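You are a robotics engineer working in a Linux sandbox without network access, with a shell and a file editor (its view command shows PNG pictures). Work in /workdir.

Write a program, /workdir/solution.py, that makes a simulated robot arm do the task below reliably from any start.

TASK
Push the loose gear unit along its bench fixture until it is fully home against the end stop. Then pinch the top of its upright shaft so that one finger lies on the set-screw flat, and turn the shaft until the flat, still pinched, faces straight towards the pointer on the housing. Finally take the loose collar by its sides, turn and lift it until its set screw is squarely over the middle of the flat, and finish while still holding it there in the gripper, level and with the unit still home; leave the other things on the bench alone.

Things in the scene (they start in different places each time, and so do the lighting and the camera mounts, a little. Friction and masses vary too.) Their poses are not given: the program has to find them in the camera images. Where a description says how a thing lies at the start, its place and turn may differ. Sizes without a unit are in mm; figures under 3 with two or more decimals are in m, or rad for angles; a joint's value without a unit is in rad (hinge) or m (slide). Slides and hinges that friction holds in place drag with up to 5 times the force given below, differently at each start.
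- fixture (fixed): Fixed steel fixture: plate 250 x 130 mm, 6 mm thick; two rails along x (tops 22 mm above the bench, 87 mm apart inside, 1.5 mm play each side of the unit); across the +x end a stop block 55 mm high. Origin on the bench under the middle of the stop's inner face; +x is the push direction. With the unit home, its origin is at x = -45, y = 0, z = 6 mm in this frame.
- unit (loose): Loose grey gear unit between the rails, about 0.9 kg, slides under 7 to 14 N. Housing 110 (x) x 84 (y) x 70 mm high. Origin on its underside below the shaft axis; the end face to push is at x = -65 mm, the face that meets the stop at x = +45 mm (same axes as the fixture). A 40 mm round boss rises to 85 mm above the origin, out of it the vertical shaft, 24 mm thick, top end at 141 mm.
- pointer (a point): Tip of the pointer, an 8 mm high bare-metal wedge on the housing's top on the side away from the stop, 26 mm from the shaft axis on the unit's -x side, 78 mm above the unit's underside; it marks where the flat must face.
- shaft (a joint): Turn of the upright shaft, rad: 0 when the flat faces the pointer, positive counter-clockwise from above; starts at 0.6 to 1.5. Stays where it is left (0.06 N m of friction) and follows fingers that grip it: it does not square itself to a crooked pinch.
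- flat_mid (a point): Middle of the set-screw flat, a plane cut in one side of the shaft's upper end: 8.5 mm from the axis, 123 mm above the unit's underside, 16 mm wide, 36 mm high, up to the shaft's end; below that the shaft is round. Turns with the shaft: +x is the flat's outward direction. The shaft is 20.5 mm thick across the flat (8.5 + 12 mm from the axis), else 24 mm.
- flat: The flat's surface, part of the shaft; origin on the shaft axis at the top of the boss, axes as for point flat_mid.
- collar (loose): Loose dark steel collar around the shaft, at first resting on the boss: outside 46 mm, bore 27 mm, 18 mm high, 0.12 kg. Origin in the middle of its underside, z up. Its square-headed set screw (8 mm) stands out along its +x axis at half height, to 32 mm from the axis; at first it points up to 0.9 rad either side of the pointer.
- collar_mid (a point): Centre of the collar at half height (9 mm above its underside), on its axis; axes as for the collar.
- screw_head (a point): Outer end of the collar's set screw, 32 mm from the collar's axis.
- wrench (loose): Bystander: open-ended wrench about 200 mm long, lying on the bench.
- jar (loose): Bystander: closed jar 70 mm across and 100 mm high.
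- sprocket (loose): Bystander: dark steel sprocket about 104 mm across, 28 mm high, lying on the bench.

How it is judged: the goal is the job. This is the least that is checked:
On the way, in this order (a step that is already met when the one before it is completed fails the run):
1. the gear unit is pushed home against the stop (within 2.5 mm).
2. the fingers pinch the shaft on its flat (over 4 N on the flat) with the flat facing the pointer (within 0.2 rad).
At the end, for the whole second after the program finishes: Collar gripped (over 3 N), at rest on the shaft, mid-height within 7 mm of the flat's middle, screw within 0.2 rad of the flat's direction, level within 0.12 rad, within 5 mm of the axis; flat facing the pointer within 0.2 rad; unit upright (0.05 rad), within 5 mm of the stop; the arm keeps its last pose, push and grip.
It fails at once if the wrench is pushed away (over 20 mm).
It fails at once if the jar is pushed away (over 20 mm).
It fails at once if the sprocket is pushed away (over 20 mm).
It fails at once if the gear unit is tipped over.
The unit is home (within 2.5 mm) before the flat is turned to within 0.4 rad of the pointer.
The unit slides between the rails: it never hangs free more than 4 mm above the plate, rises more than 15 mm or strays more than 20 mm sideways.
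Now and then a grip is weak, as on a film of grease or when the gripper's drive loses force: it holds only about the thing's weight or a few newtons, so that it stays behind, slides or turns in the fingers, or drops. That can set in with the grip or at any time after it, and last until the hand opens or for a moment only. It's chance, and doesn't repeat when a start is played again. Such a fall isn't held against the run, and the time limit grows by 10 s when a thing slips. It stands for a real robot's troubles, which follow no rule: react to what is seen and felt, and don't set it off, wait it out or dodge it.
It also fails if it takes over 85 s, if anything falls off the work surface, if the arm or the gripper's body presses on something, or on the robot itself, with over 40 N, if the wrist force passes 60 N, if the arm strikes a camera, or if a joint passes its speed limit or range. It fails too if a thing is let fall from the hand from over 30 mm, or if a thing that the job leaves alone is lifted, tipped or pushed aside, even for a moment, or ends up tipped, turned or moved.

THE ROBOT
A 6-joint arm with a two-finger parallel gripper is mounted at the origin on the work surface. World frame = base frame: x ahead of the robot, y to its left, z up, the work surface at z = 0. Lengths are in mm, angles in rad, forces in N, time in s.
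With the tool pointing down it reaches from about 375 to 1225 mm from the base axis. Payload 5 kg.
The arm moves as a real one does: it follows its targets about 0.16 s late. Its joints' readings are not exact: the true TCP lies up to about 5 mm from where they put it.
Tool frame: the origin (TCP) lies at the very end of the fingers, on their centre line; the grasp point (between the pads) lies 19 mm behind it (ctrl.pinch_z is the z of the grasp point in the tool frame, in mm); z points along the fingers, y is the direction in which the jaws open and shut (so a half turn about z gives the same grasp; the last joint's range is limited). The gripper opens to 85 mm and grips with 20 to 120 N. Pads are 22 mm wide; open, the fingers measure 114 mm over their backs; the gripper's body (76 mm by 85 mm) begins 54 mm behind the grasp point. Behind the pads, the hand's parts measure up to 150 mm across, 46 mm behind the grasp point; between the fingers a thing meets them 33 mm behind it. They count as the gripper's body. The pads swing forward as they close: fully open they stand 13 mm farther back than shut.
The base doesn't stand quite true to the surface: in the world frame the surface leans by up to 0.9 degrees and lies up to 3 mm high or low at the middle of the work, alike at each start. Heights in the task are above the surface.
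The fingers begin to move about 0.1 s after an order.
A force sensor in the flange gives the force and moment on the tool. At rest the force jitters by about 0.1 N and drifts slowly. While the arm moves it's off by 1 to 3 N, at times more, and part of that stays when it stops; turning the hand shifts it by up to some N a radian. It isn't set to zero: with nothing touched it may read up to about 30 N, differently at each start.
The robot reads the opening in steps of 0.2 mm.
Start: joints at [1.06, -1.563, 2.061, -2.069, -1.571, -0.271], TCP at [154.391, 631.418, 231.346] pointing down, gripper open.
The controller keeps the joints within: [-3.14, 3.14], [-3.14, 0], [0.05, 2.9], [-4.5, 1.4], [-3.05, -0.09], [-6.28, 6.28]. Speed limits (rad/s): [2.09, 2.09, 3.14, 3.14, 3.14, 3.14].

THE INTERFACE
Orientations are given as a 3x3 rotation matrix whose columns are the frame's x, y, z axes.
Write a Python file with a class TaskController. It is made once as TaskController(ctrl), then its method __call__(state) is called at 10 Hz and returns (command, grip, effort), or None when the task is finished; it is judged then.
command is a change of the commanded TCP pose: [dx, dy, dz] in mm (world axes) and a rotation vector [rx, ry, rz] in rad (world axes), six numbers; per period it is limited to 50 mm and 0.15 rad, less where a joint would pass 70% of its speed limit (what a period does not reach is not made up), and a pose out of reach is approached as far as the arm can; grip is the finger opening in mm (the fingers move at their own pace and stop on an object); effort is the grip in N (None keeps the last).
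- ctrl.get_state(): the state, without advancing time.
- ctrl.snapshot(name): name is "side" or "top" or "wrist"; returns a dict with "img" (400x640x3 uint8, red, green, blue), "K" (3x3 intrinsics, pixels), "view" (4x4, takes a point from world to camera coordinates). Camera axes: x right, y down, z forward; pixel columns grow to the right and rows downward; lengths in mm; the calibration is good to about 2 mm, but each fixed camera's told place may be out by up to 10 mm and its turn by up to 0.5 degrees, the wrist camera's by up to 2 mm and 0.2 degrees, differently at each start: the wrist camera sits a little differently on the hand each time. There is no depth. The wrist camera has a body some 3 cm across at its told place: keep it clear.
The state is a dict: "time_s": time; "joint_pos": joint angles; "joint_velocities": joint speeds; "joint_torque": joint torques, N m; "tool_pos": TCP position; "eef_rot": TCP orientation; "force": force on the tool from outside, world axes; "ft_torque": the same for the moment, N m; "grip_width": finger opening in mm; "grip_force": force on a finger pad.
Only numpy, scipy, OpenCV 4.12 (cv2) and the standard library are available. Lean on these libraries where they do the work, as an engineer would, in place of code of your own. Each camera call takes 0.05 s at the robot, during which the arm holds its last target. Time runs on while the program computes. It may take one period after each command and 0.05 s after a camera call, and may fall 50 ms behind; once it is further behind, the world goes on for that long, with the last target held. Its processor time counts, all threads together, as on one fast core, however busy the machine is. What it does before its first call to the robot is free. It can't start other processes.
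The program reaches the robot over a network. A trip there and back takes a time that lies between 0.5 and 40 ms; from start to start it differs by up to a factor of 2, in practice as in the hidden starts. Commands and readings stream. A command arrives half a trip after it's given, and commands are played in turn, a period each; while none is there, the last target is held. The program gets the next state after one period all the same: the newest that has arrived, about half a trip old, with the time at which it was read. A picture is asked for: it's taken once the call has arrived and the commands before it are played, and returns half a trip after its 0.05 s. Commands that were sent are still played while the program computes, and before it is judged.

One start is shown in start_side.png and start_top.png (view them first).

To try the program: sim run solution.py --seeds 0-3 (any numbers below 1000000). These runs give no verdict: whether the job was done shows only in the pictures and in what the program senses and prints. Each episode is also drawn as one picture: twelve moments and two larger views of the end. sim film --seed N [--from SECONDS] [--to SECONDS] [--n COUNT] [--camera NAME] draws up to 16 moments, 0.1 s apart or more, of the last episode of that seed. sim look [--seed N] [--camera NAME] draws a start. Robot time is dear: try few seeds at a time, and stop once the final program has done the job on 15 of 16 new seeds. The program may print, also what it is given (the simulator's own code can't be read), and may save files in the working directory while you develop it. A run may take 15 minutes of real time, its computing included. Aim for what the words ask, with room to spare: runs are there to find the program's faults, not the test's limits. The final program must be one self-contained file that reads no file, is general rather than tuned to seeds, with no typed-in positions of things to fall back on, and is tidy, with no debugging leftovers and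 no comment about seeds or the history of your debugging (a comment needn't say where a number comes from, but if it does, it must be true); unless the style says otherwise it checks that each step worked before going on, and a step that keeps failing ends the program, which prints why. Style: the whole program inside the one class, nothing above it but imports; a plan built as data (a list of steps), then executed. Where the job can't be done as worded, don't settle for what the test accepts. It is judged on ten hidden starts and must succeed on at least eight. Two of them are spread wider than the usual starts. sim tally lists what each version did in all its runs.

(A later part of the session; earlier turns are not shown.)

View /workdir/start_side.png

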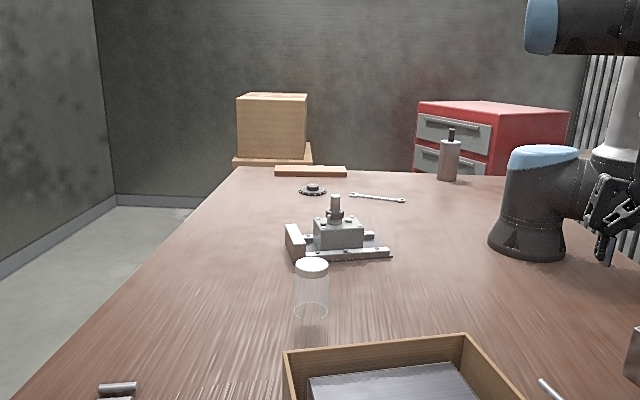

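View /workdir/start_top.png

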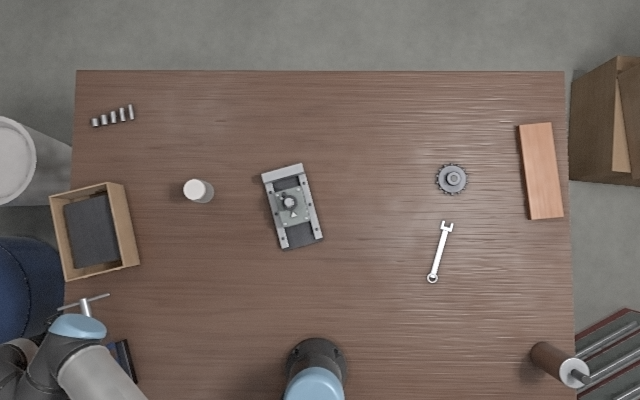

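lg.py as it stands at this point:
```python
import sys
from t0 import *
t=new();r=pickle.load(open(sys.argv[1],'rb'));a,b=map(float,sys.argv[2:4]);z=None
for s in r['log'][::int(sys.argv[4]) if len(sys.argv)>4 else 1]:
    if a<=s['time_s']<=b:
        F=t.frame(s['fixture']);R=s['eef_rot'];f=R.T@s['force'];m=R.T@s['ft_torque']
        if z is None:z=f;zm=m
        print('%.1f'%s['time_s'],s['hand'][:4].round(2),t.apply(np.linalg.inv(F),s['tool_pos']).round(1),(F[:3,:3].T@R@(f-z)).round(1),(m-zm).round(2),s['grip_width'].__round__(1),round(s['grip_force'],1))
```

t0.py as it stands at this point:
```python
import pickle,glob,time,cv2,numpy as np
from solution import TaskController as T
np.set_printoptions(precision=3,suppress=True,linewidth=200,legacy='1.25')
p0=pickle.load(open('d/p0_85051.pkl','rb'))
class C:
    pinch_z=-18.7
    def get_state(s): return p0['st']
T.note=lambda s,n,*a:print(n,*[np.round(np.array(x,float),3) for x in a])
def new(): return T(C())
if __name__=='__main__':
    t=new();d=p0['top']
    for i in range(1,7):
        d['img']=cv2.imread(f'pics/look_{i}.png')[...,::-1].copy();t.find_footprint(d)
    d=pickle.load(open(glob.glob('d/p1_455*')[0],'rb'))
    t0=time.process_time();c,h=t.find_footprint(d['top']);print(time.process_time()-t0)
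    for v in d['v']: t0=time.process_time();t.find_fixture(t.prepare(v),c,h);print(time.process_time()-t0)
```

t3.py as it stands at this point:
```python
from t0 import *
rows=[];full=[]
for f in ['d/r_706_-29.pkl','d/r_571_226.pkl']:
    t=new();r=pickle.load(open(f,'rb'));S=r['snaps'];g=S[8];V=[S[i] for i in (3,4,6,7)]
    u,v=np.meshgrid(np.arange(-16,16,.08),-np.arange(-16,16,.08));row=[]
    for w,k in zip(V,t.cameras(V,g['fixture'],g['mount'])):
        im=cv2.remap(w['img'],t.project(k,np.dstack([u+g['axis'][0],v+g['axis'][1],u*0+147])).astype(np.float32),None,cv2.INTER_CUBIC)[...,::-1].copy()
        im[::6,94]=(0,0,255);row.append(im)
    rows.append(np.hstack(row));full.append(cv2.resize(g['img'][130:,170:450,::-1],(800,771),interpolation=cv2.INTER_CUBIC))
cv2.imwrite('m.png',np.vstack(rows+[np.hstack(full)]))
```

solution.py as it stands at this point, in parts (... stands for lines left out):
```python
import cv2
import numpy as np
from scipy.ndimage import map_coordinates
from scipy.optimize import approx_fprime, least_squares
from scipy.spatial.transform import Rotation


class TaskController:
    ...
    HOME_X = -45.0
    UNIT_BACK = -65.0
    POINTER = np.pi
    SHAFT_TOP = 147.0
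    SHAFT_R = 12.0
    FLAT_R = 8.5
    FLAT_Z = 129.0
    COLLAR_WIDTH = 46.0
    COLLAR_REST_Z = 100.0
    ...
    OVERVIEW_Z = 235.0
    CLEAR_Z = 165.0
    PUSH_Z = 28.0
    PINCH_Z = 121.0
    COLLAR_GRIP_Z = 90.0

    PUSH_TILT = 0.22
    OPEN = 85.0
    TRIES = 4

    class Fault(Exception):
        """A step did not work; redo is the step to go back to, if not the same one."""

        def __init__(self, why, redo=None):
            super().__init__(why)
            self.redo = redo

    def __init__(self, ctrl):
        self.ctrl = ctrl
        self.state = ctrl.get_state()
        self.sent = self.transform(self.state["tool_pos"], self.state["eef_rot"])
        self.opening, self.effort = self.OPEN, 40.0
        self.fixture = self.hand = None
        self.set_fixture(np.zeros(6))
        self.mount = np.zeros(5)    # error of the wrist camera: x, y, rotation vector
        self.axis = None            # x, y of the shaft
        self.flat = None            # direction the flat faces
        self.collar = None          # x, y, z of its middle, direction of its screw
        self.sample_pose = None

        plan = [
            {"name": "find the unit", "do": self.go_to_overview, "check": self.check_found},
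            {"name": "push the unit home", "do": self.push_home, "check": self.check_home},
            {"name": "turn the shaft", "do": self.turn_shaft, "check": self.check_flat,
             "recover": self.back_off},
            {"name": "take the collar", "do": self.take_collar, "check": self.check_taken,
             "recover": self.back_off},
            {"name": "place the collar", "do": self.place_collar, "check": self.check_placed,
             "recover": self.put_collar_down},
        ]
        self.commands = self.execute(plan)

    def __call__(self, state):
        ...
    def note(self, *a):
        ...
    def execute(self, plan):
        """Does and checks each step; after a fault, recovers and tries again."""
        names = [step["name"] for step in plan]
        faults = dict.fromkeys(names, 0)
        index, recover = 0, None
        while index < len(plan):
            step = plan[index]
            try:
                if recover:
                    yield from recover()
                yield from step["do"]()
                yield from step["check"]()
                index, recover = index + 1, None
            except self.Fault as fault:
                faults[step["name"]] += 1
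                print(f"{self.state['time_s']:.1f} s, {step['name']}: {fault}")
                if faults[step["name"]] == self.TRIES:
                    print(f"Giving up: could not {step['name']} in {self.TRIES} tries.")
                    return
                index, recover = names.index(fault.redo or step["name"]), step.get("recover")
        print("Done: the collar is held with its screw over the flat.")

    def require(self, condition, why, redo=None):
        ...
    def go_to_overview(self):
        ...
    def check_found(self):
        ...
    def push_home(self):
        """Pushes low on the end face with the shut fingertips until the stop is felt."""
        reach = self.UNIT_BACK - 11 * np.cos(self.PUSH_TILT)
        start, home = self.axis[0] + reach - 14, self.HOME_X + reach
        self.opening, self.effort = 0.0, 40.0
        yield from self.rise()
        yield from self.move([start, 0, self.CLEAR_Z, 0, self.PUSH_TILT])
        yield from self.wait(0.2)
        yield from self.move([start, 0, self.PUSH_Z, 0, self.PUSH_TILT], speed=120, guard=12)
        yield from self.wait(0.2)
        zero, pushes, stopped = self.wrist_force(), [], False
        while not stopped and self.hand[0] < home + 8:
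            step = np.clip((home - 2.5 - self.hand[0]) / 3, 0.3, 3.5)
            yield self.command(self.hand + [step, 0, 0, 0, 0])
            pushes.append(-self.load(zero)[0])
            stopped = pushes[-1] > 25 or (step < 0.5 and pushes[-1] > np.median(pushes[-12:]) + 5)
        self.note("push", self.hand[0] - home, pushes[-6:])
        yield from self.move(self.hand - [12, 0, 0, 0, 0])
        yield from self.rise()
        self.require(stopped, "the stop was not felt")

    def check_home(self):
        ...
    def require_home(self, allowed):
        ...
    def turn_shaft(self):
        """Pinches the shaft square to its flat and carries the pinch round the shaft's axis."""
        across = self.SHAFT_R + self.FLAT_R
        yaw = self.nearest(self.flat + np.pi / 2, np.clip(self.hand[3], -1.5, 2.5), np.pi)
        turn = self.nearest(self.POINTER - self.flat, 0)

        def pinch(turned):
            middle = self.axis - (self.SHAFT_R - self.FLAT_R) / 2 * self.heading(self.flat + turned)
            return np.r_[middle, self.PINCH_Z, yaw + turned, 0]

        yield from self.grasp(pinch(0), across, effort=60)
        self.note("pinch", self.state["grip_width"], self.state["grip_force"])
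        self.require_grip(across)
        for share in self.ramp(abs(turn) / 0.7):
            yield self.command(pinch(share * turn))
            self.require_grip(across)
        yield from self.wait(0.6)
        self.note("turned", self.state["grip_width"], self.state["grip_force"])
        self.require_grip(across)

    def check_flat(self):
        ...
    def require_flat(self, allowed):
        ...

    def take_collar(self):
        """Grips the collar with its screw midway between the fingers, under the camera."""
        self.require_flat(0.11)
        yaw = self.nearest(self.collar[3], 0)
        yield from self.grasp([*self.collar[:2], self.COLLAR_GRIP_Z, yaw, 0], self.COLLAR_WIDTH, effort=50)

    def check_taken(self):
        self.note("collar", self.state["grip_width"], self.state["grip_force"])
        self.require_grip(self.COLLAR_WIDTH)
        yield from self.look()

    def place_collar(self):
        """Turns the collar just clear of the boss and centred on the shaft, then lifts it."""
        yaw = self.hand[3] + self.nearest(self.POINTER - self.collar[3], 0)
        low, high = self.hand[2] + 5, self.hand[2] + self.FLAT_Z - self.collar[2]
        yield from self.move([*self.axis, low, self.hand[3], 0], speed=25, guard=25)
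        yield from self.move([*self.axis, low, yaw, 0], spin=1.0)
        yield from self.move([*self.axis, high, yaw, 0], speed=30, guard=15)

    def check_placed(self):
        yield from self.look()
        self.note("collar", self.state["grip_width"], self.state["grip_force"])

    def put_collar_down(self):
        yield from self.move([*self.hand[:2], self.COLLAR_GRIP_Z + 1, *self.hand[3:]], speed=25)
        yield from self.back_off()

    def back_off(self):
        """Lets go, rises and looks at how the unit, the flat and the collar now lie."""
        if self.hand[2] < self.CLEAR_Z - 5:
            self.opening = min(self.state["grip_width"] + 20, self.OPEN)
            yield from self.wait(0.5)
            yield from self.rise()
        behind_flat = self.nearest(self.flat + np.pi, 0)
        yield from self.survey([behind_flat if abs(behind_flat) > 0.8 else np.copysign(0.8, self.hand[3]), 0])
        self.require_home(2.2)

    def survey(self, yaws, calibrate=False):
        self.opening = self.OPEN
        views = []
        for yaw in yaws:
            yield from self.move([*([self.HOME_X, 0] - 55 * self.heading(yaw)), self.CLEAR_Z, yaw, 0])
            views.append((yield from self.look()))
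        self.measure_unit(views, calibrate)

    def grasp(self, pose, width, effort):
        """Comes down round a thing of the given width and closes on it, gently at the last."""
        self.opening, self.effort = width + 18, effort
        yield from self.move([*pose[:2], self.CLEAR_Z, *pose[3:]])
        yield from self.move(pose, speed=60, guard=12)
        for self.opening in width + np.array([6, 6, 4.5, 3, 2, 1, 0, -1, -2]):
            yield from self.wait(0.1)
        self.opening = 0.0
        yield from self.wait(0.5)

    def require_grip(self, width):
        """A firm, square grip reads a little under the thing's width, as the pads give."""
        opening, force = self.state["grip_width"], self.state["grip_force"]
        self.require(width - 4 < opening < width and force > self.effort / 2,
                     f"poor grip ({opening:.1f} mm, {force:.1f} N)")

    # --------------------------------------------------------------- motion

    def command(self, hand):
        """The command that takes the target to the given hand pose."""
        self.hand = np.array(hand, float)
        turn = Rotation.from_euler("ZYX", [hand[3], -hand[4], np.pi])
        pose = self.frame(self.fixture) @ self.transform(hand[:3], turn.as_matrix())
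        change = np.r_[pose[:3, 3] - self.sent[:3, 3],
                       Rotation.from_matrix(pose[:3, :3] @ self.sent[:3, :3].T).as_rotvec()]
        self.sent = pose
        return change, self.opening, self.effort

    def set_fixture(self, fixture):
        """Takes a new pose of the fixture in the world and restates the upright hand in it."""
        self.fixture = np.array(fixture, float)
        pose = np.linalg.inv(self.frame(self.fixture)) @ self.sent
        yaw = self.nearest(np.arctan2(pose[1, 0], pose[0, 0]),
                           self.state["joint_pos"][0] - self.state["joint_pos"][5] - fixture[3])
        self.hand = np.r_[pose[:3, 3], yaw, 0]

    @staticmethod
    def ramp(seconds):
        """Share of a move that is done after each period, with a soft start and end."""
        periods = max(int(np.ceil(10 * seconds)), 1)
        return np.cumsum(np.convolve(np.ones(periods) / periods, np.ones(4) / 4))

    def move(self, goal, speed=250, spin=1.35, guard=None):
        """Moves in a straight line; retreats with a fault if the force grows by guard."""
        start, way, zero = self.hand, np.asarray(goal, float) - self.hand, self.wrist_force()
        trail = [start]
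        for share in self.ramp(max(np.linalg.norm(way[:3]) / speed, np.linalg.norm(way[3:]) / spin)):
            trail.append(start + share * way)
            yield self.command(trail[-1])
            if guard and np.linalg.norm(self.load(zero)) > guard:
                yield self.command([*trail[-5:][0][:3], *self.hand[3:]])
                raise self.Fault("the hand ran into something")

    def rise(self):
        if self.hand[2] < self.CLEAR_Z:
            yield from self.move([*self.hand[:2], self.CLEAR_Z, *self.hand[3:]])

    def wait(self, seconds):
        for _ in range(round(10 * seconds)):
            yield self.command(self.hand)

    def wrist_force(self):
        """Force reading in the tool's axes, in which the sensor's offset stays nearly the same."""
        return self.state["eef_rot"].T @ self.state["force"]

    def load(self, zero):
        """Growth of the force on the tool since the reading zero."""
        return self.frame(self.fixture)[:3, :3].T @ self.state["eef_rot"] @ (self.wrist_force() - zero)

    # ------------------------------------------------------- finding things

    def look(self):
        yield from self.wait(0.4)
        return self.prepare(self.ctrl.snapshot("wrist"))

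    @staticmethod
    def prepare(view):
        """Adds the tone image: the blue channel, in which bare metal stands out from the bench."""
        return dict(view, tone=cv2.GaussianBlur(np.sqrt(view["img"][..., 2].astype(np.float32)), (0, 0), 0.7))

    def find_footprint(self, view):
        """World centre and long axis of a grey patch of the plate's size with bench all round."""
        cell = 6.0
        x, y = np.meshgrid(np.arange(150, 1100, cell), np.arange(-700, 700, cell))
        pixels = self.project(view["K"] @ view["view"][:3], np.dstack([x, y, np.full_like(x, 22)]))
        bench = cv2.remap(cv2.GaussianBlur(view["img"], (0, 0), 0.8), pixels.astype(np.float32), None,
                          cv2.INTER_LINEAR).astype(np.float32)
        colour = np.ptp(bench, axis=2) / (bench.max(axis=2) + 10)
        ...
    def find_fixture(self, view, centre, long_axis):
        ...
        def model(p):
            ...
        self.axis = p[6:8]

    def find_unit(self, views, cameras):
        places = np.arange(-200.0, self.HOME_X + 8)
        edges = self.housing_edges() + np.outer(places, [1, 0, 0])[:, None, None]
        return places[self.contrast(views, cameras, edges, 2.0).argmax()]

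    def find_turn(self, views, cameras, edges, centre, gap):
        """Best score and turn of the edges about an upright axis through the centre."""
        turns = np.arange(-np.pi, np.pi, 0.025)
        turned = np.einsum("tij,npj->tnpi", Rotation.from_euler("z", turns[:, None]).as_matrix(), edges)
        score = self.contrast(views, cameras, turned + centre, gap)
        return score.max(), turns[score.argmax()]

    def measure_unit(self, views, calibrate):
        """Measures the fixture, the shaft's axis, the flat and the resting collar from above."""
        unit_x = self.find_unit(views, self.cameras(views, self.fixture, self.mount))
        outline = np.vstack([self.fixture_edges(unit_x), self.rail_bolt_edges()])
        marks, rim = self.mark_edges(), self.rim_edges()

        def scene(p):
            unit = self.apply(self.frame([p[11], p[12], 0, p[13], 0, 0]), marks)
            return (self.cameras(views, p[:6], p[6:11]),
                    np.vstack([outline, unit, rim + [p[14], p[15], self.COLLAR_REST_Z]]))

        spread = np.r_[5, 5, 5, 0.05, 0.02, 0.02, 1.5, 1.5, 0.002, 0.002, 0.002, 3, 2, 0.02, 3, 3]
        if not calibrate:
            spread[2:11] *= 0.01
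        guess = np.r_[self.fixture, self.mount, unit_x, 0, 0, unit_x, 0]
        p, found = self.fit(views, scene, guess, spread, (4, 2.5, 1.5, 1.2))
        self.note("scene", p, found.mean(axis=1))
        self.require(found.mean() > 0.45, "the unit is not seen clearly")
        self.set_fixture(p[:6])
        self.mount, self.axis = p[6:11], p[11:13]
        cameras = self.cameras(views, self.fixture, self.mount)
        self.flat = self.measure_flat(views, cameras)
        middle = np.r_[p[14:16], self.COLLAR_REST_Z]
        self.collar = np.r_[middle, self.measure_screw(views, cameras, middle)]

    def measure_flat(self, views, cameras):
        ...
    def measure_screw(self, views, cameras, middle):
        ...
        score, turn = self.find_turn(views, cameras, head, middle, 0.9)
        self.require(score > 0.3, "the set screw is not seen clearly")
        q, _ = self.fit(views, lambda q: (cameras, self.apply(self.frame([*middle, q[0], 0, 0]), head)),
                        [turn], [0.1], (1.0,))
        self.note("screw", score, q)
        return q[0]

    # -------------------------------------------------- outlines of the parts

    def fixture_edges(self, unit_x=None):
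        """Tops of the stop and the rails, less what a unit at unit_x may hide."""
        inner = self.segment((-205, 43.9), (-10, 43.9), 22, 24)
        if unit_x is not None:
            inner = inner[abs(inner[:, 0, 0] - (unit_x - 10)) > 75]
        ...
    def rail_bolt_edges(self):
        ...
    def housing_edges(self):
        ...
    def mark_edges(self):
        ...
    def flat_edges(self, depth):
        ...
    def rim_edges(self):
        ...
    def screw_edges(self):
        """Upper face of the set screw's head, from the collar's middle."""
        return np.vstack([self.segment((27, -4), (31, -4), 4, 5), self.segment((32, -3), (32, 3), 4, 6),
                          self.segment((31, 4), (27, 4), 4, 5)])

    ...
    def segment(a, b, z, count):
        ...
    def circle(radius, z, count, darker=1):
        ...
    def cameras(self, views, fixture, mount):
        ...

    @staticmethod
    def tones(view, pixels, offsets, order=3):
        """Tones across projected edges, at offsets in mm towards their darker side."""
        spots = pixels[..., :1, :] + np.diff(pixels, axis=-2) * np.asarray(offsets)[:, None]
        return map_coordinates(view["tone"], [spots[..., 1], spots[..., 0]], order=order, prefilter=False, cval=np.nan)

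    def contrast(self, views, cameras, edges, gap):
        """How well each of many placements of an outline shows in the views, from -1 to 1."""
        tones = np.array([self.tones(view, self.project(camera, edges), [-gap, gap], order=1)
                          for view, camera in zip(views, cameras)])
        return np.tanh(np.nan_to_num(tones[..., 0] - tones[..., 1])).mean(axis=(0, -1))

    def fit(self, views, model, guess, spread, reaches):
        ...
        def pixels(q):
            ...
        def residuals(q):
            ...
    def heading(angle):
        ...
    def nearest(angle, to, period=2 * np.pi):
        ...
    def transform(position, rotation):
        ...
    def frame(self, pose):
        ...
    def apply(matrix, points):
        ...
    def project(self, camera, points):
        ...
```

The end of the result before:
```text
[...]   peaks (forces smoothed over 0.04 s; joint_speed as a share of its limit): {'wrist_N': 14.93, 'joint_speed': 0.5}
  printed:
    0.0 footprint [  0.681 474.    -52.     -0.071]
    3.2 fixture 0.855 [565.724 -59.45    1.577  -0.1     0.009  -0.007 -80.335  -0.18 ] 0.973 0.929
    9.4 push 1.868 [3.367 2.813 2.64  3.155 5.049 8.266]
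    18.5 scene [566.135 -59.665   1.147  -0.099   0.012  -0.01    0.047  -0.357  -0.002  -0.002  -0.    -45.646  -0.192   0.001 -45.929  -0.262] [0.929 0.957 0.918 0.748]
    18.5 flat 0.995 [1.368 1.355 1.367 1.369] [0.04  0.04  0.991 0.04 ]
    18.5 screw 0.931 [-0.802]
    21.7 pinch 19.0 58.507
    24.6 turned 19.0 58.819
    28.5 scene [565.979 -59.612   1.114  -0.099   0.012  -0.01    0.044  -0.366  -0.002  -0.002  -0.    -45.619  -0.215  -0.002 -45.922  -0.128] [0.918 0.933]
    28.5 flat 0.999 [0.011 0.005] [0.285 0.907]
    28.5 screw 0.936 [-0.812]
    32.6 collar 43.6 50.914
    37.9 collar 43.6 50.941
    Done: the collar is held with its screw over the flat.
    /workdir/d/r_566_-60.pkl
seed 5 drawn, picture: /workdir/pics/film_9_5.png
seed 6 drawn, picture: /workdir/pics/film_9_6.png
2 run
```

```bash
cd /workdir; python3 lg.py d/r_555_76.pkl 30.8 38 3;echo; python3 lg.py d/r_566_-60.pkl 31.7 38 3
cat > t3.py <<'E'
from t0 import *
rows=[]
for f in ['d/r_555_76.pkl','d/r_566_-60.pkl']:
    t=new();r=pickle.load(open(f,'rb'));S=r['snaps']
    rows.append(np.hstack([cv2.resize(g['img'][140:390,170:450,::-1],None,fx=3,fy=3,interpolation=cv2.INTER_CUBIC) for g in S[-2:]]))
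cv2.imwrite('m.png',np.vstack(rows))
E
python3 t3.py
```

View /workdir/m.png

View /workdir/pics/film_9_5.png

```text
30.9 [-45.86  -1.52  90.     0.28] [-45.9  -1.5  90. ] [0. 0. 0.] [0. 0. 0.] 48.0 0.0
31.2 [-45.86  -1.52  90.     0.28] [-45.9  -1.5  90. ] [-0.2  0.3  0.5] [ 0.11 -0.05 -0.  ] 45.0 0.2
31.5 [-45.86  -1.52  90.     0.28] [-45.6  -1.5  90.3] [-0.3  0.4  4.6] [ 0.12 -0.11 -0.01] 43.6 51.0
31.8 [-45.86  -1.52  90.     0.28] [-45.6  -1.5  90.3] [-0.6  0.3  4.6] [ 0.12 -0.11 -0.01] 43.6 51.0
32.1 [-45.82  -1.49  90.42   0.28] [-45.6  -1.5  90.3] [-0.6 -0.   4.7] [ 0.12 -0.11 -0.01] 43.6 51.0
32.5 [-45.51  -1.23  93.75   0.28] [-45.9  -1.4  90.7] [-0.1 -0.5 -1.4] [-0.03 -0.01 -0.01] 43.6 50.9
32.8 [-45.39  -1.14  95.     0.31] [-45.6  -1.2  93.7] [-0.  -0.1 -1.9] [-0.06  0.   -0.02] 43.6 50.9
33.1 [-45.39  -1.14  95.     0.53] [-45.5  -1.1  94.9] [-1.1 -0.8 -2.3] [-0.07 -0.05 -0.04] 43.6 50.9
33.4 [-45.39  -1.14  95.     0.82] [-45.5  -1.1  94.9] [-6.5 -4.  -1.6] [-0.03 -0.4  -0.23] 43.6 50.9
33.7 [-45.39  -1.14  95.     1.12] [-45.5  -1.1  94.9] [-10.1  -9.   -2. ] [ 0.08 -0.82 -0.4 ] 43.6 50.9
34.0 [-45.39  -1.14  95.     1.42] [-45.5  -1.1  94.9] [-14.  -15.1  -1.2] [ 0.36 -1.17 -0.48] 43.6 50.9
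34.3 [-45.39  -1.14  95.     1.71] [-45.5  -1.1  94.9] [-15.1 -21.6  -1.9] [ 0.69 -1.45 -0.5 ] 43.6 50.9
34.6 [-45.39  -1.14  95.     2.01] [-45.5  -1.1  94.9] [-14.1 -29.   -1.9] [ 1.09 -1.6  -0.43] 43.6 50.9
34.9 [-45.39  -1.14  95.     2.3 ] [-45.5  -1.1  94.9] [-11.  -35.6  -1.7] [ 1.52 -1.65 -0.29] 43.6 50.9
35.2 [-45.39  -1.14  95.     2.6 ] [-45.5  -1.1  94.9] [ -6.3 -41.   -2.5] [ 1.94 -1.55 -0.07] 43.6 50.9
35.5 [-45.39  -1.14  95.     2.9 ] [-45.5  -1.1  94.9] [ -0.1 -44.3  -2. ] [ 2.33 -1.33  0.19] 43.6 50.9
35.8 [-45.39  -1.14  95.     3.12] [-45.5  -1.1  94.9] [  6.8 -46.5  -1.9] [ 2.64 -1.02  0.49] 43.6 50.9
36.1 [-45.39  -1.14  97.25   3.14] [-45.5  -1.1  94.9] [ 11.7 -46.2  -2.3] [ 2.77 -0.79  0.66] 43.6 50.9
36.4 [-45.39  -1.14 105.5    3.14] [-45.5  -1.1  97.9] [ 12.3 -46.4  -2.2] [ 2.8  -0.73  0.7 ] 43.6 50.9
36.7 [-45.39  -1.14 114.5    3.14] [-45.5  -1.1 106. ] [ 11.9 -46.8  -2.5] [ 2.8  -0.73  0.69] 43.6 50.9
37.0 [-45.39  -1.14 119.     3.14] [-45.5  -1.1 114.6] [ 11.8 -46.2  -2.1] [ 2.78 -0.71  0.71] 43.6 50.9
37.3 [-45.39  -1.14 119.     3.14] [-45.5  -1.1 118.6] [ 11.5 -46.5  -1.9] [ 2.79 -0.71  0.72] 43.6 50.9

31.9 [-45.92  -0.13  90.    -0.81] [-45.9  -0.1  90. ] [0. 0. 0.] [0. 0. 0.] 47.0 0.0
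32.2 [-45.92  -0.13  90.    -0.81] [-45.8  -0.2  90.1] [0.1 0.2 2.6] [ 0.04 -0.09 -0.01] 44.4 18.2
32.5 [-45.92  -0.13  90.    -0.81] [-45.6  -0.2  90.3] [0.  0.4 4.5] [ 0.08 -0.11 -0.  ] 43.6 50.9
32.8 [-45.92  -0.13  90.    -0.81] [-45.6  -0.2  90.3] [0.1 0.4 4.7] [ 0.08 -0.11 -0.  ] 43.6 50.9
33.2 [-45.85  -0.15  91.25  -0.81] [-45.6  -0.2  90.3] [0.5 0.6 3.9] [ 0.13 -0.03 -0.  ] 43.6 50.9
33.5 [-45.64  -0.21  94.58  -0.81] [-46.   -0.1  91.5] [ 0.6  0.2 -1.5] [ 0.02  0.02 -0.  ] 43.6 50.9
33.8 [-45.62  -0.22  95.    -0.88] [-45.7  -0.2  94.4] [ 0.4  0.5 -1.5] [ 0.    0.   -0.01] 43.6 50.9
34.1 [-45.62  -0.22  95.    -1.15] [-45.7  -0.2  94.9] [-0.6 -0.7 -1.6] [-0.02  0.01 -0.05] 43.6 50.9
34.4 [-45.62  -0.22  95.    -1.44] [-45.7  -0.2  94.9] [-4.9 -3.  -2. ] [-0.16  0.04 -0.18] 43.6 50.9
34.7 [-45.62  -0.22  95.    -1.73] [-45.7  -0.2  94.9] [-11.   -4.2  -2. ] [-0.34  0.11 -0.36] 43.6 50.9
35.0 [-45.62  -0.22  95.    -2.03] [-45.7  -0.2  94.9] [-16.6  -4.4  -1.9] [-0.47  0.23 -0.58] 43.6 50.9
35.3 [-45.62  -0.22  95.    -2.32] [-45.7  -0.2  94.9] [-23.   -2.3  -1.8] [-0.57  0.37 -0.79] 43.6 50.9
35.6 [-45.62  -0.22  95.    -2.61] [-45.7  -0.2  94.9] [-26.5   0.9  -2.9] [-0.6   0.54 -0.95] 43.6 50.9
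35.9 [-45.62  -0.22  95.    -2.9 ] [-45.7  -0.2  94.9] [-30.9   6.   -2.1] [-0.62  0.71 -1.13] 43.6 50.9
36.2 [-45.62  -0.22  95.    -3.12] [-45.7  -0.2  94.9] [-32.9  11.4  -1.6] [-0.57  0.87 -1.25] 43.6 50.9
36.5 [-45.62  -0.22  97.25  -3.14] [-45.7  -0.2  94.9] [-33.5  15.1  -1.9] [-0.51  0.97 -1.29] 43.6 50.9
36.8 [-45.62  -0.22 105.5   -3.14] [-45.8  -0.2  97.7] [-33.1  16.2  -2.1] [-0.5   0.98 -1.29] 43.6 50.9
37.1 [-45.62  -0.22 114.5   -3.14] [-45.7  -0.2 105.8] [-33.3  16.   -1.8] [-0.49  0.99 -1.3 ] 43.6 50.9
37.4 [-45.62  -0.22 119.    -3.14] [-45.7  -0.2 114.4] [-32.8  16.3  -2.7] [-0.48  0.99 -1.28] 43.6 50.9
37.7 [-45.62  -0.22 119.    -3.14] [-45.7  -0.2 118.6] [-33.3  15.8  -1.7] [-0.5   0.99 -1.3 ] 43.6 50.9
```

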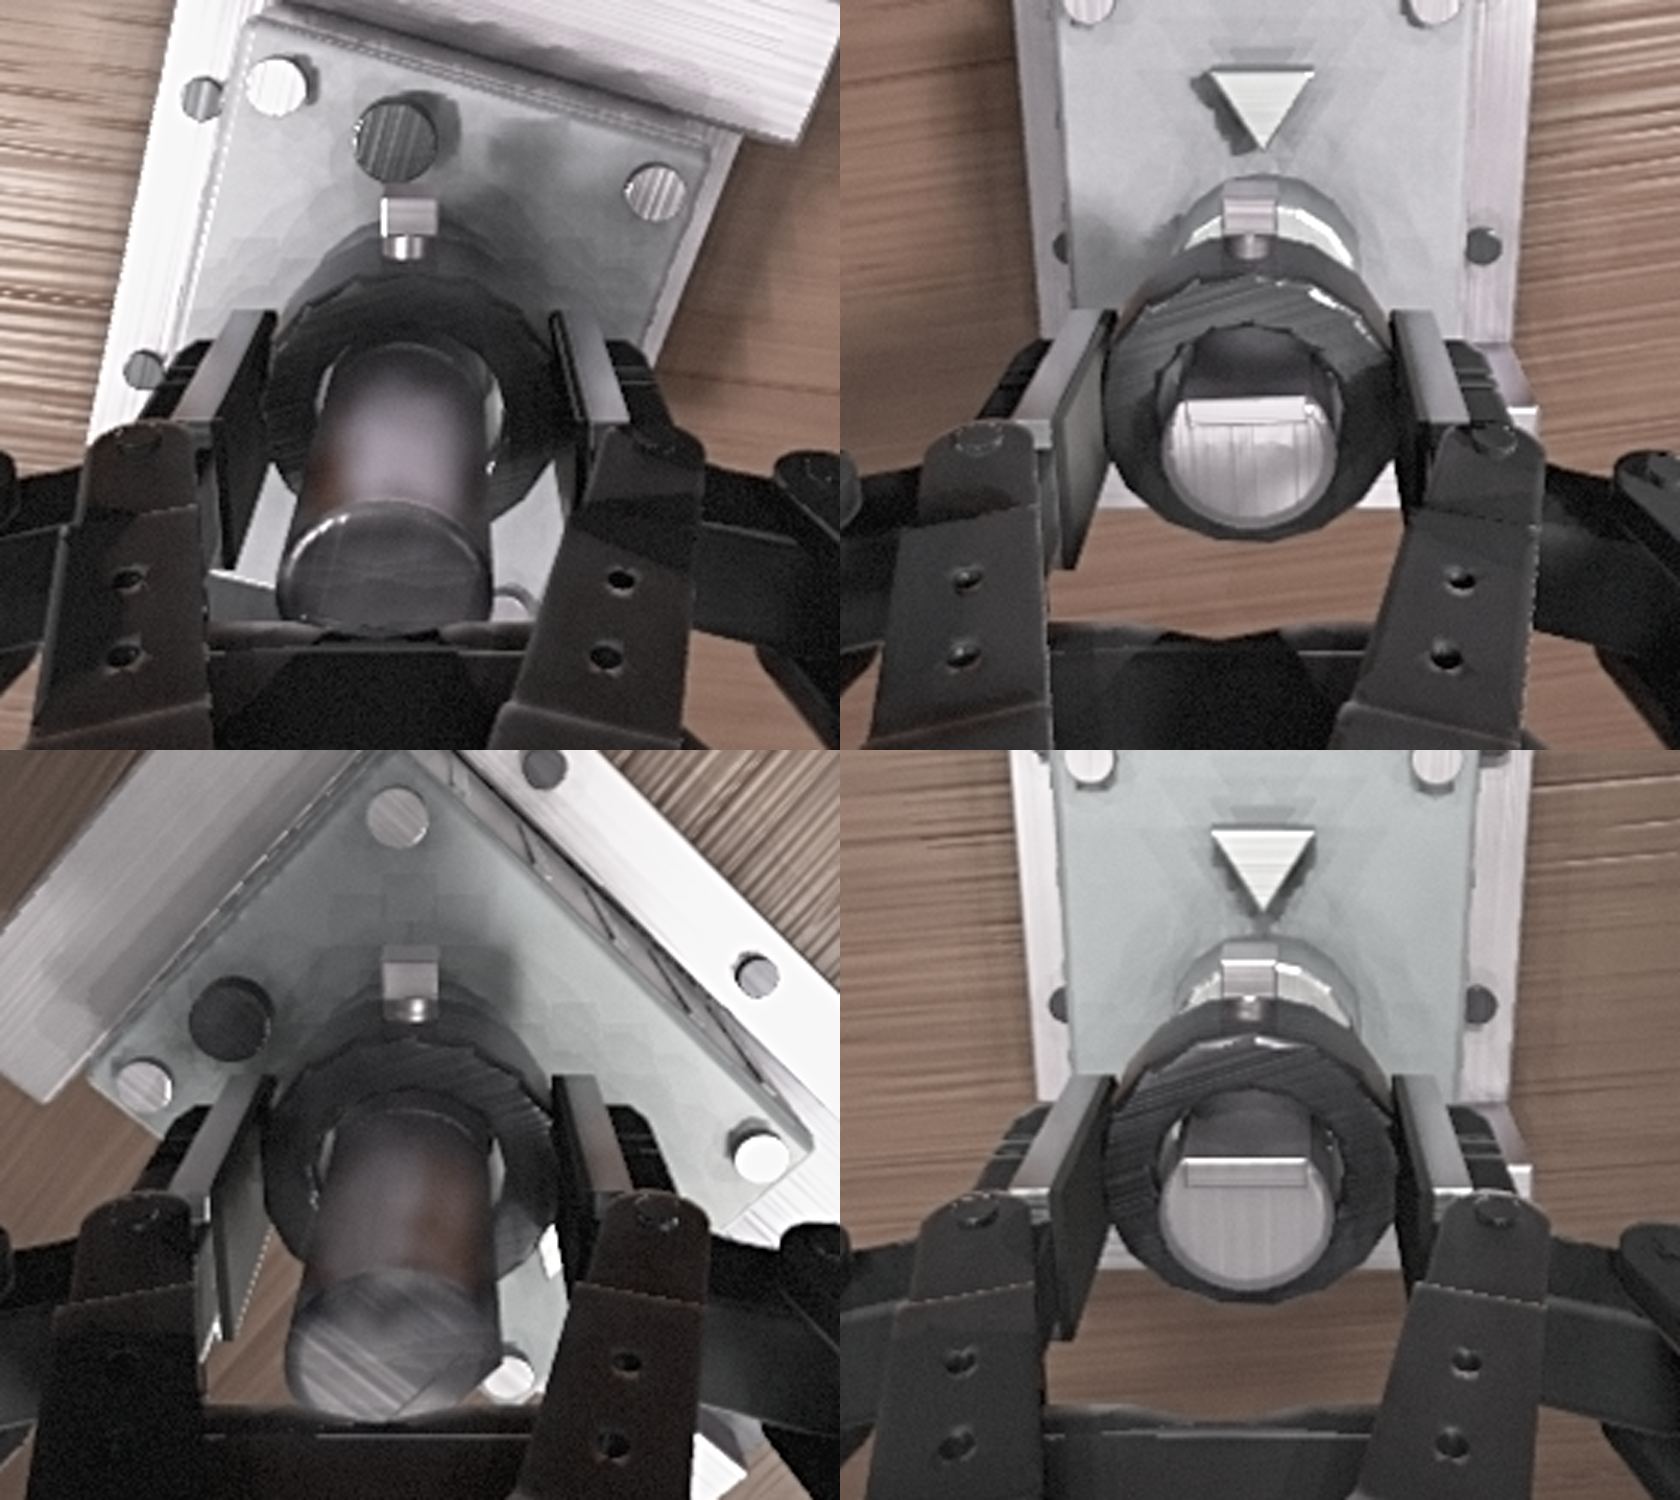

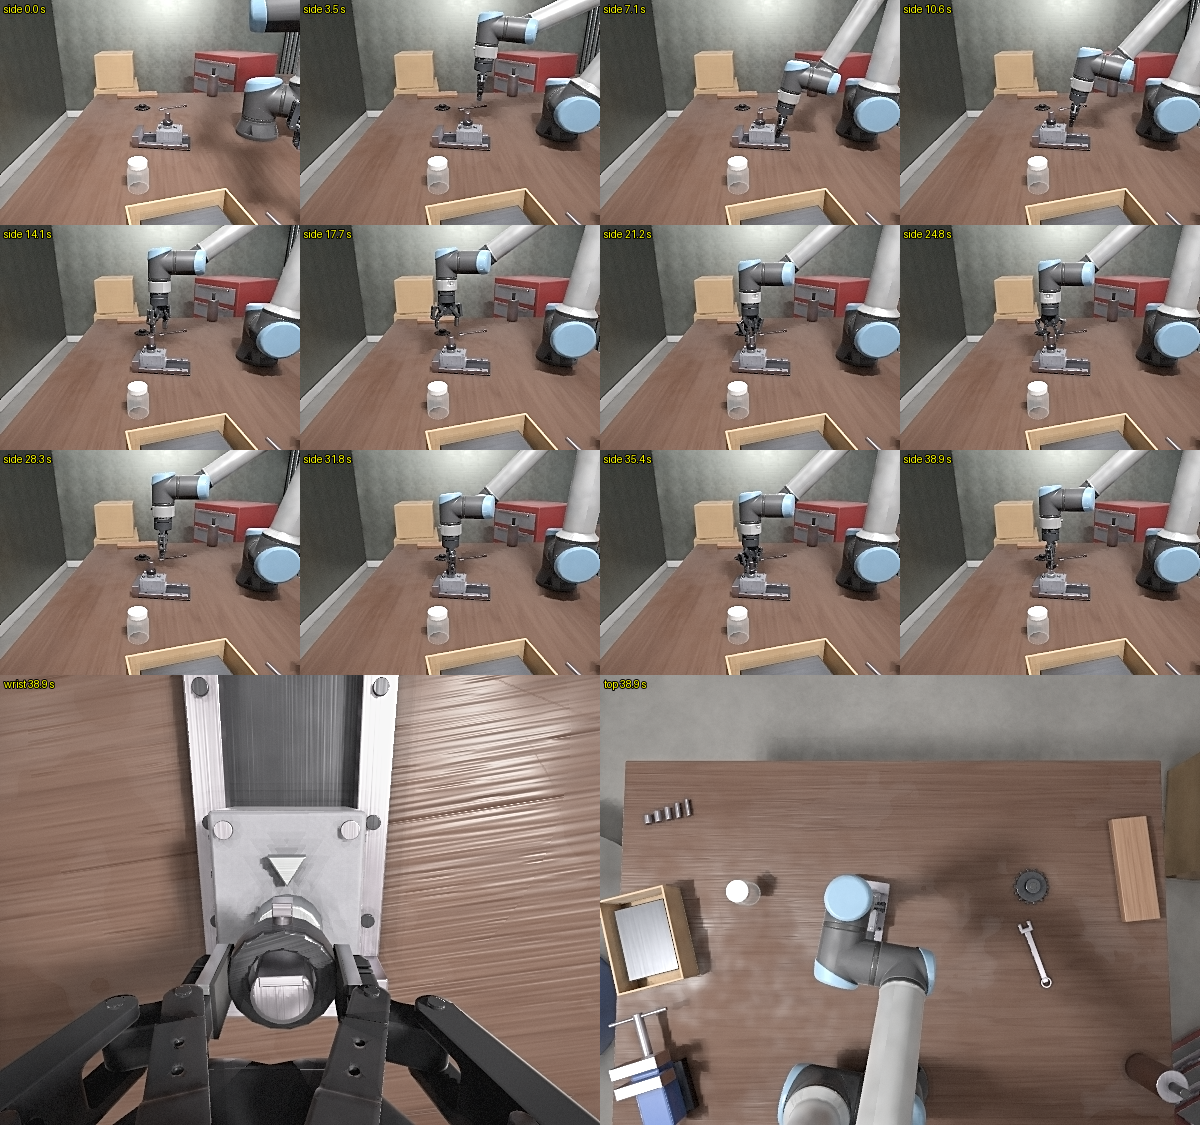

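```bash
cd /workdir; python3 - <<'E'
s=open('solution.py').read()
def between(a,b,new):
    global s
    i=s.index(a);j=s.index(b,i);s=s[:i]+new+s[j:]
def rep(a,b):
    global s
    assert a in s,a
    s=s.replace(a,b)
rep("import cv2\n","from contextlib import suppress\n\nimport cv2\n")
rep("        self.sample_pose = None\n","        self.footprint = None       # rough centre and long axis of the fixture in the world\n        self.surveyed = False       # whether the parts were measured since the hand last touched them\n        self.setbacks = 0\n")
rep('''                faults[step["name"]] += 1\n''','''                faults[step["name"]] += 1\n                self.setbacks += 1\n''')
rep('''self.opening, self.effort = 0.0, 40.0\n''','''self.opening, self.effort, self.surveyed = 0.0, 40.0, False\n''')
rep('''        yield from self.wait(0.2)
        yield from self.move([start, 0, self.PUSH_Z''','''        yield from self.settle()
        yield from self.move([start, 0, self.PUSH_Z''')
rep('''        across = self.SHAFT_R + self.FLAT_R\n''','''        self.require_home(2.2)\n        across = self.SHAFT_R + self.FLAT_R\n''')
rep("        self.require_flat(0.11)\n","        self.require_home(2.2)\n        self.require_flat(0.11)\n")
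between("    def check_taken","    def require_grip",'''    def check_taken(self):
        yield from self.wait(0.1)
        self.note("collar", self.state["grip_width"], self.state["grip_force"])
        self.require_grip(self.COLLAR_WIDTH)

    def place_collar(self):
        """Turns the collar just clear of the boss and centred on the shaft, then lifts it."""
        yaw = self.hand[3] + self.nearest(self.flat - self.collar[3], 0)
        low, high = self.hand[2] + 5, self.hand[2] + self.FLAT_Z - self.collar[2]
        yield from self.move([*self.axis, low, self.hand[3], 0], speed=25, holding=self.COLLAR_WIDTH)
        yield from self.move([*self.axis, low, yaw, 0], spin=1.0, holding=self.COLLAR_WIDTH)
        yield from self.move([*self.axis, high, yaw, 0], speed=25, guard=8, holding=self.COLLAR_WIDTH)

    def check_placed(self):
        """Sees, and sees again a moment later, that all is in place and the collar is not creeping."""
        for _ in range(2):
            view = yield from self.look()
            self.require_grip(self.COLLAR_WIDTH)
            front, back, screw = self.measure_held(view)
            self.require(max(abs(front - self.FLAT_Z), abs(back - self.FLAT_Z)) < 3.2,
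                         f"the collar has slid or tilted ({front - self.FLAT_Z:+.1f}, {back - self.FLAT_Z:+.1f} mm)")
            self.require_home(3.0)
            self.require_flat(0.15)
            self.require(abs(self.nearest(screw - self.flat, 0)) < 0.14, "the screw is not over the flat")
        yield from self.wait(0.1)
        self.require_grip(self.COLLAR_WIDTH)

    def put_collar_down(self):
        """Feels for the boss, as the collar may have slid down the pads by up to its own height."""
        if self.state["grip_width"] > self.COLLAR_WIDTH - 6:
            near = min(self.hand[2], self.COLLAR_GRIP_Z + 20)
            yield from self.move([*self.hand[:2], near, *self.hand[3:]], speed=30)
            with suppress(self.Fault):
                yield from self.move([*self.hand[:2], self.COLLAR_GRIP_Z + 1, *self.hand[3:]], speed=6, guard=6)
        yield from self.back_off()

    def back_off(self):
        """Lets go, rises and looks at how the unit, the flat and the collar now lie."""
        if self.hand[2] < self.CLEAR_Z - 10:
            self.opening = min(self.state["grip_width"] + 24, self.OPEN)
            yield from self.wait(0.5)
            yield from self.rise()
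        if not self.surveyed:
            behind_flat = self.nearest(self.flat + np.pi, 0)
            yield from self.survey([behind_flat if abs(behind_flat) > 0.8 else np.copysign(0.8, self.hand[3]), 0])

    def survey(self, yaws, calibrate=False):
        """Measures the unit from the given sides; after a setback the viewpoints differ a little."""
        self.opening = self.OPEN
        views = []
        for yaw in np.add(yaws, 0.3 * np.sin(2 * self.setbacks)):
            yield from self.move([*([self.HOME_X, 0] - 55 * self.heading(yaw)), self.CLEAR_Z, yaw, 0])
            views.append((yield from self.look()))
        self.measure_unit(views, calibrate)
        self.surveyed = True

    def grasp(self, pose, width, effort):
        """Comes down round a thing of the given width and closes on it gently.

        The fingers are not ordered fully shut, so they can't seize the shaft if the collar escapes.
        """
        self.opening, self.effort, self.surveyed = width + 18, effort, False
        yield from self.move([*pose[:2], self.CLEAR_Z, *pose[3:]])
        yield from self.move(pose, speed=60, guard=12)
        for margin in (6, 6, 4.5, 3, 2, 1, 0, -1, -2, -12):
            self.opening = width + margin
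            yield from self.wait(0.1)
        yield from self.wait(0.4)

''')
rep('''            {"name": "place the collar", "do": self.place_collar, "check": self.check_placed,
             "recover": self.put_collar_down},''','''            {"name": "place the collar", "do": self.place_collar, "check": self.check_placed,
             "recover": self.put_collar_down, "redo": "take the collar"},''')
rep('''                index, recover = names.index(fault.redo or step["name"]), step.get("recover")''','''                index = names.index(fault.redo or step.get("redo", step["name"]))
                recover = step.get("recover")''')
rep("redo is the step to go back to, if not the same one.","redo names an earlier step whose work has come undone.")
rep("spin=1.35, guard=None):","spin=1.35, guard=None, holding=None):")
rep('''"""Moves in a straight line; retreats with a fault if the force grows by guard."""''','''"""Moves in a line; a fault if the force grows by guard or a held thing of that width is lost."""''')
rep('''            if guard and''','''            if holding:
                self.require_grip(holding)
            if guard and''')
between("    def wrist_force","    # ------------------------------------------------------- finding",'''    def settle(self):
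        """Waits until the arm is at its target, making up any motion the controller cut short."""
        yield from self.wait(0.3)
        for _ in range(30):
            yield from self.wait(0.1)
            actual = self.transform(self.state["tool_pos"], self.state["eef_rot"])
            error = abs(actual - self.sent)
            if error[:3, 3].max() < 1.5 and error[:3, :3].max() < 0.01:
                return
            if np.abs(self.state["joint_velocities"]).max() < 0.005:
                self.sent = actual
                yield from self.wait(0.4)
        raise self.Fault("the arm does not reach its target")

    def load(self, zero):
        """Growth of the force on the tool since the reading zero."""
        return self.frame(self.fixture)[:3, :3].T @ (self.state["force"] - zero)

''')
rep("self.wrist_force()",'self.state["force"].copy()')
rep('''        yield from self.wait(0.4)
        return self.prepare''','''        yield from self.settle()
        return self.prepare''')
between("    def find_turn","    def measure_unit","")
between("        self.flat = self.measure_flat","    # -------------------------------------------------- outlines",'''        clarity, flat = self.measure_flat(views, cameras)
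        self.require(clarity > 0.35, "the flat is not seen clearly")
        middle, turns = np.r_[p[14:16], self.COLLAR_REST_Z], np.arange(-np.pi, np.pi, 0.01)
        score = self.contrast(views, cameras, self.turned(self.screw_edges(), turns) + middle, 0.7, 2.0)
        self.note("screw", turns[score.argmax()], score.max(), score[abs(self.nearest(turns - turns[score.argmax()], 0)) > 0.4].max())
        self.require(score.max() > 0.2, "the set screw is not seen clearly")
        self.flat, self.collar = flat, np.r_[middle, turns[score.argmax()]]

    def measure_flat(self, views, cameras):
        """Clarity and direction of the straight edge of the shaft's end.

        The edge is chamfered, so its distance from the axis is left free in each view.
        """
        top = np.r_[self.axis, self.SHAFT_TOP]
        lines = np.array([self.flat_edges(depth) for depth in self.FLAT_R + np.arange(-2, 0.9, 0.2)])
        turns = np.arange(-np.pi, np.pi, 0.05)
        score = self.contrast(views, cameras, self.turned(lines[3:12:4], turns) + top, 0.8).max(axis=1)
        turns = turns[score.argmax()] + np.arange(-0.25, 0.25, 0.01)
        edges = self.turned(lines, turns) + top
        sharpness = sum(self.contrast([{"tone": (view["tone"] / 16) ** 4}], [camera], edges, 0.4).max(axis=1)
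                        for view, camera in zip(views, cameras))
        self.note("flat", self.nearest(turns[sharpness.argmax()] - np.pi, 0), score.max())
        return score.max(), turns[sharpness.argmax()]

    def measure_held(self, view):
        """Height of the held collar as told by its front and by its back, and its screw's direction.

        Also updates the unit's place and the flat's direction where they show clearly.
        """
        views, cameras = [view], self.cameras([view], self.fixture, self.mount)
        rim = self.rim_edges()
        front = rim[(rim[:, 0, 0] > 13) & (abs(rim[:, 0, 1]) > 6)] - [0, 0, 18]
        back = rim[rim[:, 0, 0] < -17]
        heights = np.arange(self.COLLAR_REST_Z - 3, self.FLAT_Z + 6, 0.25)
        middles = np.c_[np.tile(self.hand[:2], (len(heights), 1)), heights][:, None, None]
        scores = [self.contrast(views, cameras, self.turned(arc, [self.hand[3]]) + middles, 0.8, 4.0)
                  for arc in (front, back)]
        front_z, back_z = heights[np.argmax(scores, axis=1)]

        turns = self.hand[3] + np.arange(-0.9, 0.9, 0.01)
        head, shank = [self.turned(edges, turns) + [*self.hand[:2], front_z]
                       for edges in (self.screw_edges(), self.shank_edges())]
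        sides = [abs(self.contrast(views, cameras, side, 0.6)) for side in np.array_split(head, 3, axis=1)]
        score = np.mean(sides, axis=0) + self.contrast(views, cameras, shank, 1.0, 2.0)

        marks = self.mark_edges()
        axis, found = self.fit(views, lambda q: (cameras, marks + [*q, 0]), self.axis, [3, 3], (4, 1.5))
        if found.mean() > 0.4:
            self.axis = axis
        clarity, flat = self.measure_flat(views, cameras)
        if clarity > 0.85:
            self.flat = flat
        self.note("held", [front_z - self.FLAT_Z, back_z - self.FLAT_Z], np.max(scores, axis=1), turns[score.argmax()] - self.hand[3], [score.max(), score[abs(turns - turns[score.argmax()]) > 0.12].max()], axis, found.mean())
        return front_z, back_z, turns[score.argmax()]

''')
rep("self.segment((32, -3), (32, 3), 4, 6),","self.segment((32, -3), (32, 3), 4, 5),")
rep('''    @staticmethod
    def segment''','''    def shank_edges(self):
        """Sides of the set screw's shank, from the collar's middle."""
        return np.vstack([self.segment((23, -2.8), (25, -2.8), 0, 4), self.segment((25, 2.8), (23, 2.8), 0, 4)])

    @staticmethod
    def segment''')
rep("edges, gap):\n        \"\"\"How well","edges, gap, full=1.0):\n        \"\"\"How well")
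rep('''shows in the views, from -1 to 1."""''','''shows in the views, from -1 to 1.

        Tones are compared gap mm either side of each edge; falls beyond full count little more.
        """''')
rep("tones[..., 1])).mean","tones[..., 1]) / full).mean")
rep('''    @staticmethod
    def apply''','''    @staticmethod
    def turned(points, turns):
        """The points turned about z by each of the turns, along a new first axis."""
        rotations = Rotation.from_rotvec(np.outer(turns, [0, 0, 1])).as_matrix()
        return np.einsum("tij,...j->t...i", rotations, points)

    @staticmethod
    def apply''')
open('solution.py','w').write(s)
E
cat > t2.py <<'E'
from t0 import *
import sys
for f in sys.argv[1:] or sorted(glob.glob('d/r_*')):
    print(f);t=new();r=pickle.load(open(f,'rb'));V=[t.prepare(v) for v in r['snaps'][2:]];t.fixture=V[0]['fixture']
    t.measure_unit(V[:4],True)
    if len(V)>5:t.measure_unit(V[4:6],False)
    if 110<V[-1]['hand'][2]<125:
        t.hand=V[-1]['hand'];t.measure_held(V[-1])
print(np.abs([s['joint_velocities'] for s in r['log']]).max(1)[200:230])
E
python3 t2.py | grep -v scene
```

```text
d/r_555_76.pkl
flat 0.81 0.935
screw 0.288 0.89 0.197
flat 0.04 0.999
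screw 0.278 0.917 0.372
flat 0.05 1.0
held [ 2.75 -0.75] [0.592 0.621] 0.01 [1.497 0.673] [-44.922  -1.344] 0.567
d/r_566_-60.pkl
flat 1.37 0.998
screw -0.802 0.719 0.207
flat 0.01 1.0
screw -0.812 0.709 0.419
flat 0.017 1.0
held [ 3.5 -0.5] [0.656 0.346] 0.01 [1.449 0.641] [-45.204  -0.364] 0.522
d/r_571_226.pkl
flat 0.99 0.971
screw 0.458 0.785 0.153
flat 0.02 0.989
screw 0.458 0.857 0.273
d/r_650_-68.pkl
flat 0.99 0.944
screw 0.718 0.765 0.198
d/r_676_-19.pkl
flat 1.05 0.997
screw -0.182 0.597 0.184
d/r_706_-29.pkl
flat 0.53 0.967
screw 0.578 0.664 0.183
flat 0.02 0.996
screw 0.568 0.79 0.279
[0.089 0.065 0.039 0.015 0.005 0.001 0.001 0.001 0.001 0.001 0.001 0.    0.    0.001 0.    0.    0.02  0.128 0.27  0.425 0.562 0.618 0.637 0.644 0.623 0.519 0.377 0.221 0.085 0.029]
```

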